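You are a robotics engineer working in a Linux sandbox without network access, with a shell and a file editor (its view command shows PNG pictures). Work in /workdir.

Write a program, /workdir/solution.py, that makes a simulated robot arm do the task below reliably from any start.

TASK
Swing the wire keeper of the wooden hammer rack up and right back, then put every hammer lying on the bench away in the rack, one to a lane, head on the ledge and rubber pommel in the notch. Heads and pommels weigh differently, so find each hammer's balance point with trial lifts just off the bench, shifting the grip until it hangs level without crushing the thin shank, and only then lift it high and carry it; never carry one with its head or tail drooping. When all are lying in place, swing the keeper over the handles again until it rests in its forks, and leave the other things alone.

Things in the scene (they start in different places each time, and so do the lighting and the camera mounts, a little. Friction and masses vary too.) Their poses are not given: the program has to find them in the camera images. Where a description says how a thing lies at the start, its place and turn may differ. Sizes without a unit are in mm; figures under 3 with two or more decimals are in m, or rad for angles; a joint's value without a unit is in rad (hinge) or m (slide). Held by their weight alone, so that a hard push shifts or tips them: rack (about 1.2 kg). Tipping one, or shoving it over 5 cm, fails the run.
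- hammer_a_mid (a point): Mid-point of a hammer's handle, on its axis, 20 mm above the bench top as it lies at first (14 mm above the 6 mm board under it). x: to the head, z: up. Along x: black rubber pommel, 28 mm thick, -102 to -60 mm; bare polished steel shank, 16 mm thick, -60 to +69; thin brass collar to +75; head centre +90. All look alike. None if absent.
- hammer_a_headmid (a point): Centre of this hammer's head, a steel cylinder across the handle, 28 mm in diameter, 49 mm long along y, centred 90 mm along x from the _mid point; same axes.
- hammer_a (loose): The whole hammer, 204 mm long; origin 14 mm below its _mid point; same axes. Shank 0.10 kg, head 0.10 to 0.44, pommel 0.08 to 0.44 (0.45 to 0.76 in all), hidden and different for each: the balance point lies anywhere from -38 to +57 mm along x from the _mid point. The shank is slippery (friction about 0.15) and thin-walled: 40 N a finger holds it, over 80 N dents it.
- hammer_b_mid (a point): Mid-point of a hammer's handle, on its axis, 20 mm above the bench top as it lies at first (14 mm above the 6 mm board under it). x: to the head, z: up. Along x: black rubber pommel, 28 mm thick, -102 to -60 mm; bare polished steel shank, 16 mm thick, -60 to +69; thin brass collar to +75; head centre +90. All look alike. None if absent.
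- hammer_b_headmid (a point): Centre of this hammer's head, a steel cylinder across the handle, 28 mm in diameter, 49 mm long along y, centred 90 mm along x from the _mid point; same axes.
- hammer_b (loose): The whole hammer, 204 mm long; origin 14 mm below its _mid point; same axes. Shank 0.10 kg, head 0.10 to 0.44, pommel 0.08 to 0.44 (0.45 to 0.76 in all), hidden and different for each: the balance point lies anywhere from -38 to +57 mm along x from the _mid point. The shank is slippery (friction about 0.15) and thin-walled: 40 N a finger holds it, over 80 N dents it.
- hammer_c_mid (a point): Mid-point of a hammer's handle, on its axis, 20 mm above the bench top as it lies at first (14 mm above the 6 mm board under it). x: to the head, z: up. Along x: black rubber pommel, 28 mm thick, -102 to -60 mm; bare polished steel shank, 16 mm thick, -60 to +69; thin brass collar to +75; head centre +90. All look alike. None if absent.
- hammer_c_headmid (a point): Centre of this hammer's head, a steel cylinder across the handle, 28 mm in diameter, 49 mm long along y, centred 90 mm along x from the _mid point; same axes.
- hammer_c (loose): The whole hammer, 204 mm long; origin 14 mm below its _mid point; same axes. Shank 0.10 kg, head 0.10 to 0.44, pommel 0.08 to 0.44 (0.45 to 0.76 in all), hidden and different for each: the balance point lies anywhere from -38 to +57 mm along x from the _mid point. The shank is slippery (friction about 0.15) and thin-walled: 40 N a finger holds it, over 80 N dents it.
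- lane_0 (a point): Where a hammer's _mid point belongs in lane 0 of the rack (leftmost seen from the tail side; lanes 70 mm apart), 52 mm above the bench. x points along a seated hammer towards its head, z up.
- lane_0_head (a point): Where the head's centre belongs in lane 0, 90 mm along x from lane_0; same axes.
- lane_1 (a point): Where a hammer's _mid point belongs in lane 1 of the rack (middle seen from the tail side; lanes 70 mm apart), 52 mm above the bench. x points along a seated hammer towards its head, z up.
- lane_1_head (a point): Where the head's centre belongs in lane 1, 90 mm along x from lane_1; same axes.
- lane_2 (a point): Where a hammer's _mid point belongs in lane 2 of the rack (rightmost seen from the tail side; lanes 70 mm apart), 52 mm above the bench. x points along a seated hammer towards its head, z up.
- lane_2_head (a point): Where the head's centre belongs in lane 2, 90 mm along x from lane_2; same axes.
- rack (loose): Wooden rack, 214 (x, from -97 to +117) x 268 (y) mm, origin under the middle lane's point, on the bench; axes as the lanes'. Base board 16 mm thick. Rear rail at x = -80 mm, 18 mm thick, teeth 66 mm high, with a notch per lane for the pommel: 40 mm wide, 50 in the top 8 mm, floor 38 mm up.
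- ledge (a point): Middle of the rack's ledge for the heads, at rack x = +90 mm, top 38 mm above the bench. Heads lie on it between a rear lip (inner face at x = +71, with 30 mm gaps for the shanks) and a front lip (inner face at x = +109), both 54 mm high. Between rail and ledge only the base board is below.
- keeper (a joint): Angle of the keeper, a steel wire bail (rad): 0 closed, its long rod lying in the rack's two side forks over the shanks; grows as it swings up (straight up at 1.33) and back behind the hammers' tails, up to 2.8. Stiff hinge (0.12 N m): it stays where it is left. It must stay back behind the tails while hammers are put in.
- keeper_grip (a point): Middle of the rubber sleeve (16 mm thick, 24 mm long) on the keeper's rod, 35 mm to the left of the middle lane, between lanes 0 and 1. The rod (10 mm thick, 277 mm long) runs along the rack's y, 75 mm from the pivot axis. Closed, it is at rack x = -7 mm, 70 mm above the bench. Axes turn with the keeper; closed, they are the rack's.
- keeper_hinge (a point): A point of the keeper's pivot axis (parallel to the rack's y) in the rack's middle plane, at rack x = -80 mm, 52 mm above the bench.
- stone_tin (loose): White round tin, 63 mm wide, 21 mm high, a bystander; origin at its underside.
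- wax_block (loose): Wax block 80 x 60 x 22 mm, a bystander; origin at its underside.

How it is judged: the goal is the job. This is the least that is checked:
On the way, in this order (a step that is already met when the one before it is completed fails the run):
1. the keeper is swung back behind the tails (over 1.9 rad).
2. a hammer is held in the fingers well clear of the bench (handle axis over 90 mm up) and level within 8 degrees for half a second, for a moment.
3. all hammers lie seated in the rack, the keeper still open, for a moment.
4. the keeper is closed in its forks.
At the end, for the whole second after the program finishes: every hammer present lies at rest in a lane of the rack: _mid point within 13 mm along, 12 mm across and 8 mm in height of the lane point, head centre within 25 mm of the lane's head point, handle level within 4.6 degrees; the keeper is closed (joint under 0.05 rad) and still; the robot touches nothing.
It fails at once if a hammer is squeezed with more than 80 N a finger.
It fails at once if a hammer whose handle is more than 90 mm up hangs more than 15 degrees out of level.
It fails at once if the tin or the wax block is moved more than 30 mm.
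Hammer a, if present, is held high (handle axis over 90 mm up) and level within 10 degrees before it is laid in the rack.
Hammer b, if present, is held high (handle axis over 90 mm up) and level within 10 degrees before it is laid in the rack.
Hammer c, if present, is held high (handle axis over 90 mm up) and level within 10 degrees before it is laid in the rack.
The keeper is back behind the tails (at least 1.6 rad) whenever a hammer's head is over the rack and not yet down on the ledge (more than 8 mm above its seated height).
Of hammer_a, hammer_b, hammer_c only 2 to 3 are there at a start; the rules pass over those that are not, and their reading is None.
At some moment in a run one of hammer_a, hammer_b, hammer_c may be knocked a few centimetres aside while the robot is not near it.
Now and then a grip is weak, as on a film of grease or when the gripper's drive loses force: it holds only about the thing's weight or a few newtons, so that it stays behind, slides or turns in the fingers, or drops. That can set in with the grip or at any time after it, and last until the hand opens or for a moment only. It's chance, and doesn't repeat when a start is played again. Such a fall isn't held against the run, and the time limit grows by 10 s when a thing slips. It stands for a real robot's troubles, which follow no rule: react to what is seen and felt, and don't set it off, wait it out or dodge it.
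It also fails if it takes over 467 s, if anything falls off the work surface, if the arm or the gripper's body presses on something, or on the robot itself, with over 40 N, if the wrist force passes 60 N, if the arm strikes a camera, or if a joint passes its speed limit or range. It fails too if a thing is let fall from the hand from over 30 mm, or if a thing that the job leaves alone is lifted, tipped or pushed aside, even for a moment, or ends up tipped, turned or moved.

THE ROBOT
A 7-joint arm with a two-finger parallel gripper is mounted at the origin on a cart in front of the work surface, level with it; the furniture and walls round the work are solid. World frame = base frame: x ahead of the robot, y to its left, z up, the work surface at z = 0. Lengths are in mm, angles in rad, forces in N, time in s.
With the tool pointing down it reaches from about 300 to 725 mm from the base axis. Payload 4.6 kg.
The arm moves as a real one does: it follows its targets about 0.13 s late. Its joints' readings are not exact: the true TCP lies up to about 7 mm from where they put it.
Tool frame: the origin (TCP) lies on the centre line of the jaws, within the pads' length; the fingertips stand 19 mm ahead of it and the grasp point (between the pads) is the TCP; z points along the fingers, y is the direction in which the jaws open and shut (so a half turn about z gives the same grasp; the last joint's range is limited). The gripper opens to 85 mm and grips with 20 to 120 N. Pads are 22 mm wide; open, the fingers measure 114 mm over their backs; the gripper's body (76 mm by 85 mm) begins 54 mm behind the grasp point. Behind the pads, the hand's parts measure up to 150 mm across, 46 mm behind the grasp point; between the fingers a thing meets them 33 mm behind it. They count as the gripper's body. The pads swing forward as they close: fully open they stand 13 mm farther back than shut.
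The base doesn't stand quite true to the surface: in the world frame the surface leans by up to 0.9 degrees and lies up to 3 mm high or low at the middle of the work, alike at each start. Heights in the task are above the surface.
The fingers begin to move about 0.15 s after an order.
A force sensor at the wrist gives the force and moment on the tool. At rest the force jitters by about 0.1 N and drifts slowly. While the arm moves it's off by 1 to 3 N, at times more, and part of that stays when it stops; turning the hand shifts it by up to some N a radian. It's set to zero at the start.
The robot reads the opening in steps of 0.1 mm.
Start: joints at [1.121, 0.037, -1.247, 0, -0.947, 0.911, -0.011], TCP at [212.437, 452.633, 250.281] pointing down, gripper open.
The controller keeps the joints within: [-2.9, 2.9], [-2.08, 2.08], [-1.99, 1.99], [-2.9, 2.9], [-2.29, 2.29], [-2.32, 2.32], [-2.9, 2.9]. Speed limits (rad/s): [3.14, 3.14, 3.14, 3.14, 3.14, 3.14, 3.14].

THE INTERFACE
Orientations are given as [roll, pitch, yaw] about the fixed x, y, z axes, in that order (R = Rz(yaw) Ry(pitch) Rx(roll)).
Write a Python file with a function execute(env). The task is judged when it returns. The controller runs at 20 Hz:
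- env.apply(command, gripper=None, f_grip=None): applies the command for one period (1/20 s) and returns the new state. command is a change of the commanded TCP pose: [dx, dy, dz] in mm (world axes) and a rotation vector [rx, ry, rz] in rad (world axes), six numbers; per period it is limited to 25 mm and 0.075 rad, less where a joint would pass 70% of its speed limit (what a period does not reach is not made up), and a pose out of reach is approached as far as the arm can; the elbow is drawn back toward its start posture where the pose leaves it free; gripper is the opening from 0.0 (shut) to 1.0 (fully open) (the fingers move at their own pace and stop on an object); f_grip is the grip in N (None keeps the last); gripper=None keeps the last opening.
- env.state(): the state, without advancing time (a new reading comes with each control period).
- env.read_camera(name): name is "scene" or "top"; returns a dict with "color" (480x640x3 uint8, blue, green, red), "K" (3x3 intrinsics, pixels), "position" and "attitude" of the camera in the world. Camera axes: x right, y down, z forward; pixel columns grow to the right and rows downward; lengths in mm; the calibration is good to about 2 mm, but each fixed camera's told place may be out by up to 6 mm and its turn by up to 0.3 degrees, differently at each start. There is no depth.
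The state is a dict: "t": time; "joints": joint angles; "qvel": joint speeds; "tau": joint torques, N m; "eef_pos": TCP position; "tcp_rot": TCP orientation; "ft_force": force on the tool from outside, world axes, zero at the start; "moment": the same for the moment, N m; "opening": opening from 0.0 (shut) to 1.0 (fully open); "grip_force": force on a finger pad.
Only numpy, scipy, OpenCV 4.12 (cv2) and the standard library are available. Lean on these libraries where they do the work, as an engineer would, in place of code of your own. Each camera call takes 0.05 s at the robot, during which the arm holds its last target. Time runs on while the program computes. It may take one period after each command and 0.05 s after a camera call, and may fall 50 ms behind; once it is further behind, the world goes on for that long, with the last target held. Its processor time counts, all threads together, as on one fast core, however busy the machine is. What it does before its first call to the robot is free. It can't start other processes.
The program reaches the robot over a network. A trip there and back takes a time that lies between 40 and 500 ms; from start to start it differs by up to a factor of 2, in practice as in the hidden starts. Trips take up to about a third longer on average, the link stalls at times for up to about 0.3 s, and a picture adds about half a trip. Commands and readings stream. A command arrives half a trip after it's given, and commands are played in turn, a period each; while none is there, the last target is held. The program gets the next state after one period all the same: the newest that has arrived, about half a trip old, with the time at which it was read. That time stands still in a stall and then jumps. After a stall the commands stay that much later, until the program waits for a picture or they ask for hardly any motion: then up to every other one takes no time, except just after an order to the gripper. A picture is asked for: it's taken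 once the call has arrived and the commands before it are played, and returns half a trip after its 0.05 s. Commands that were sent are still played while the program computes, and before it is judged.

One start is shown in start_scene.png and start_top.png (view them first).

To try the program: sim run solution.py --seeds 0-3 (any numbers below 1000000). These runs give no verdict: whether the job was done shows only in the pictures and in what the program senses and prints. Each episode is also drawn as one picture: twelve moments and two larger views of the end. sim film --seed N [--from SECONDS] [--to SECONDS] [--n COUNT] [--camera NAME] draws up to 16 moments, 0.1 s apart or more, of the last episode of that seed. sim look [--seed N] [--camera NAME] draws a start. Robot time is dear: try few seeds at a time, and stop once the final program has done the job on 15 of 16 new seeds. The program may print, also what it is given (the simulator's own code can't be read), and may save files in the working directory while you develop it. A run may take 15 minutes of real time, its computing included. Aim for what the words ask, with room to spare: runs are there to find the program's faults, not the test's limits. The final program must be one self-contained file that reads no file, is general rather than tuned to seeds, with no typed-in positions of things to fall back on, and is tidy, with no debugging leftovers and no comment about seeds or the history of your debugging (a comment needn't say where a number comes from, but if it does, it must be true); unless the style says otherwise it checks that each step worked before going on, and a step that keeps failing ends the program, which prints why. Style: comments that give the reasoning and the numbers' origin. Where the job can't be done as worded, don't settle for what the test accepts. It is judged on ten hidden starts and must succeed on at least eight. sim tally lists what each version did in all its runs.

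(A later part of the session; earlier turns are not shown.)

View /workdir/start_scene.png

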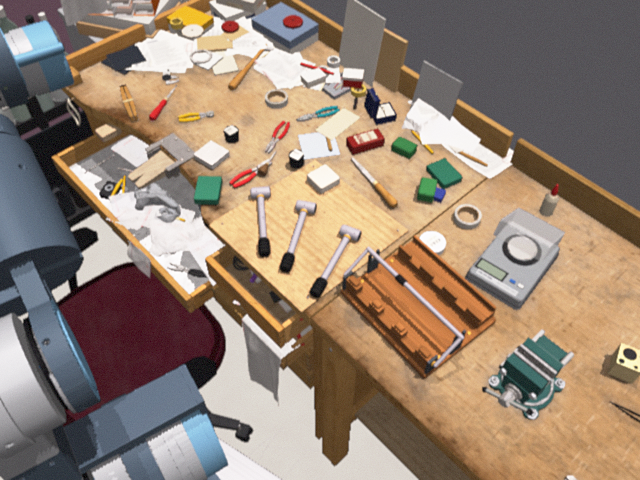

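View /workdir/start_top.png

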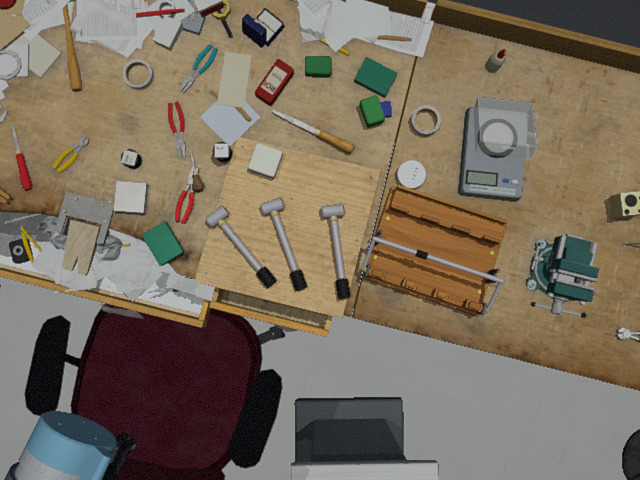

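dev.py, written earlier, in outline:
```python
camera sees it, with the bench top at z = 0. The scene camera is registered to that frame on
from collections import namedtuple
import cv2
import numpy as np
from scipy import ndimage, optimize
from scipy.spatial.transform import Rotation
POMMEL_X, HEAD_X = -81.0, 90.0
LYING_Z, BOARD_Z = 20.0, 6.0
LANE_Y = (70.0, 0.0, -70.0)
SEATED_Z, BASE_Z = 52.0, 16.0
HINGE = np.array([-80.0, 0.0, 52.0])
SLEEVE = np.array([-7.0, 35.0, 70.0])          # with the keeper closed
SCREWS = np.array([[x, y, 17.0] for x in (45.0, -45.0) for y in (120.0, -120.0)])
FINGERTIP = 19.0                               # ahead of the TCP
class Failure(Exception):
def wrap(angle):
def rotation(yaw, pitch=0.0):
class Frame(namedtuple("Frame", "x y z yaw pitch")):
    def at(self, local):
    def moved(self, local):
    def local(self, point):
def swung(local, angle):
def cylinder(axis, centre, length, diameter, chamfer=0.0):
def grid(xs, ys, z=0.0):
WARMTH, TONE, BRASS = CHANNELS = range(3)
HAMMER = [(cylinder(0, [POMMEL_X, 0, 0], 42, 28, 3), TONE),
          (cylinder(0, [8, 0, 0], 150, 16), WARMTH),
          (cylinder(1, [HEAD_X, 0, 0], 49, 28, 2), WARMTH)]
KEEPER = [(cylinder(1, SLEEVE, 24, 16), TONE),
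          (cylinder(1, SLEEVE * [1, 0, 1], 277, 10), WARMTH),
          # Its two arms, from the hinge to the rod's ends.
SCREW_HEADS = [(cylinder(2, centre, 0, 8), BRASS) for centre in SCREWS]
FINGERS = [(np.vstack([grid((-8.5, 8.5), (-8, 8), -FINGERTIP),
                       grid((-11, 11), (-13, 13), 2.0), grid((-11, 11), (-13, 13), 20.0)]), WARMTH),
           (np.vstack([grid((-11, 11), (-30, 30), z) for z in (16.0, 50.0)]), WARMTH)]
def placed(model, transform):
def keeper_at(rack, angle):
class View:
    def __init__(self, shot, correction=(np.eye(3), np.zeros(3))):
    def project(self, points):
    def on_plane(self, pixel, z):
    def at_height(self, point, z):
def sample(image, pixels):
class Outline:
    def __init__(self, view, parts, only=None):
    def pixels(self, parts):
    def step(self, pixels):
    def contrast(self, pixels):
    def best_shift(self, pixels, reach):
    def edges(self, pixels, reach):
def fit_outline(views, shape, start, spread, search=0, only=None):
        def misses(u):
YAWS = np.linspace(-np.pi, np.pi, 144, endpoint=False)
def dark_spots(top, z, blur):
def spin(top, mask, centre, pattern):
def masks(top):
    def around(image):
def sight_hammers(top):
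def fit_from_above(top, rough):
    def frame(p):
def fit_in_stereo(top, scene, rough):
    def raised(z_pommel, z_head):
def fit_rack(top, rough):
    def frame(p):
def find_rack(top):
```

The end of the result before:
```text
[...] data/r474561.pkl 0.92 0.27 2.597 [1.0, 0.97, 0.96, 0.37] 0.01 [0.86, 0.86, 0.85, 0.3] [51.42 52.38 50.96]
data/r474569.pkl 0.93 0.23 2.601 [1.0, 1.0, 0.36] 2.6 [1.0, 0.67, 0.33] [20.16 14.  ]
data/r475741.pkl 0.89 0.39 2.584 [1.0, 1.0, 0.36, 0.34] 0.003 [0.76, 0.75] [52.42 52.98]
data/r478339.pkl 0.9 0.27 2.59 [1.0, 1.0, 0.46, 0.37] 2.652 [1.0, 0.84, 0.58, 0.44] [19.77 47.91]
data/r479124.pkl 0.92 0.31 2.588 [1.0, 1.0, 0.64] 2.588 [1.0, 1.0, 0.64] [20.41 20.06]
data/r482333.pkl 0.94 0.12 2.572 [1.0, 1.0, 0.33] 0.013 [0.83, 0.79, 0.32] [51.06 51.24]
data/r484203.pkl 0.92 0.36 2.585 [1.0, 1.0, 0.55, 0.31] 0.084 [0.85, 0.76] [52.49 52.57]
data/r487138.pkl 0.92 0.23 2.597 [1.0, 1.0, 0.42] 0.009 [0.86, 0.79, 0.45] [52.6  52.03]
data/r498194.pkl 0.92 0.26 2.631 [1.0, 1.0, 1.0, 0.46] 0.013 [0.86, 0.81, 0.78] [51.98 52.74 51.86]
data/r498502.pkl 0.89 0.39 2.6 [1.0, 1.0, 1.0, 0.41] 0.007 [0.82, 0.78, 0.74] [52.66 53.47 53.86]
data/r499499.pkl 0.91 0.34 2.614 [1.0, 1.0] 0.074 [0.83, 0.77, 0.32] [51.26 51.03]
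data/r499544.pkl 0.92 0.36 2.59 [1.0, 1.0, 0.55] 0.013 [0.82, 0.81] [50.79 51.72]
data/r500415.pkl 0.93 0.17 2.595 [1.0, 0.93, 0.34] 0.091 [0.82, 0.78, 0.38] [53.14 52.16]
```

```bash
cd /workdir; cat > t10.py <<'E'
import dev,pickle,glob,time
from dev import *
np.set_printoptions(precision=2,suppress=True,linewidth=200)
ref=pickle.load(open('data/g0_498377.pkl','rb'))['top'][0]
log,pics=pickle.load(open('data/r479124.pkl','rb'))
top=View(pics[0][2]);rack=find_rack(top);H=[fit_from_above(top,h) for s,h in sight_hammers(top) if s>.8]
c,su=register_scene(pics[1][2],rack,fit_keeper([top],rack),H)
t=View([p for p in pics if p[0]=='top'][1][2]);H=[fit_from_above(t,h) for s,h in sight_hammers(t) if s>.8]
s,x=min([(s,x) for n,s,x in pics if n=='scene' and s],key=lambda p:abs(p[0]['t']-102));fit_pommel(View(x,c),min(H,key=lambda h:h.y)._replace(z=118),(1,2))
I=[]
fr=dev.fit_rack
def f2(top,rough): print('  rough',np.array(rough)); return fr(top,rough)
dev.fit_rack=f2
for i in (101,113,121,146,129,141):
    im=cv2.imread(f'looks/t{i}.png');top=View(dict(ref,color=im));print(i,find_rack(top))
    for s,h in sight_hammers(top):
        p,su=fit_outline([top],lambda p:placed(HAMMER,Frame(p[0],p[1],20,p[2],0).at),[h.x,h.y,h.yaw],[10,10,.1],search=4);print('   ',round(s,2),np.array(h)[:4],round(su,2))
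        cv2.line(im,*[tuple(top.project(h.at([x,0,0])).astype(int)) for x in(-81,90)],(0,255,0))
    I.append(im)
cv2.imwrite('m.png',np.vstack([np.hstack(I[:3]),np.hstack(I[3:])]))
E
python3 t10.py
```

View /workdir/m.png

```text
   pommel (1, 2) [-0.2  0. ] 1.0
  rough [ 572.92 -160.65    0.     -0.35    0.  ]
101 None
    1.0 [633.92 175.16  20.     0.39] 0.88
    1.0 [624.26 271.92  20.     0.48] 0.89
    1.0 [620.23  71.14  20.    -0.13] 0.86
    0.3 [484.73 528.15  20.     1.18] 0.4
  rough [ 572.36 -152.52    0.     -0.31    0.  ]
113 None
    1.0 [664.07 222.93  20.     0.74] 0.97
    1.0 [650.41 120.23  20.     0.35] 0.89
  rough [ 584.98 -149.52    0.     -0.48    0.  ]
121 None
    1.0 [625.24 270.3   20.     0.61] 0.87
    1.0 [620.19 109.48  20.     0.13] 0.86
    1.0 [616.7  192.26  20.     0.39] 0.88
    0.48 [ 563.35 -195.14   20.     -2.05] 0.55
  rough [ 610.89 -153.25    0.     -0.22    0.  ]
146 None
    1.0 [642.63  66.36  20.    -0.22] 0.93
    1.0 [616.15 157.53  20.     0.09] 0.9
    0.44 [510.97 270.69  20.     1.4 ] 0.4
    0.4 [485.69 139.78  20.    -1.79] 0.2
    0.31 [ 598.38 -204.76   20.     -1.79] 0.59
  rough [ 559.5  -170.26    0.     -0.44    0.  ]
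129 Frame(x=np.float64(565.5930835073705), y=np.float64(-167.3327763714383), z=0.0, yaw=np.float64(-0.41868271566414855), pitch=0.0)
    1.0 [626.15  59.05  20.    -0.17] 0.99
    1.0 [618.8  263.76  20.     0.61] 0.98
    1.0 [606.28 179.08  20.     0.31] 0.98
    0.63 [505.06 284.02  20.     1.31] 0.37
    0.55 [514.76 310.95  20.     1.27] 0.27
  rough [ 552.09 -131.31    0.     -0.35    0.  ]
141 Frame(x=np.float64(557.6132484028162), y=np.float64(-127.8964013414431), z=0.0, yaw=np.float64(-0.37363506105272676), pitch=0.0)
    1.0 [601.37 294.98  20.     0.57] 0.99
    1.0 [600.31 114.03  20.    -0.44] 0.97
    0.62 [494.41 294.6   20.     1.31] 0.35
    0.58 [460.9  168.19  20.    -1.83] 0.34
    0.5 [473.45 213.21  20.     1.31] 0.36
    0.36 [466.6  541.79  20.     1.22] 0.38
```

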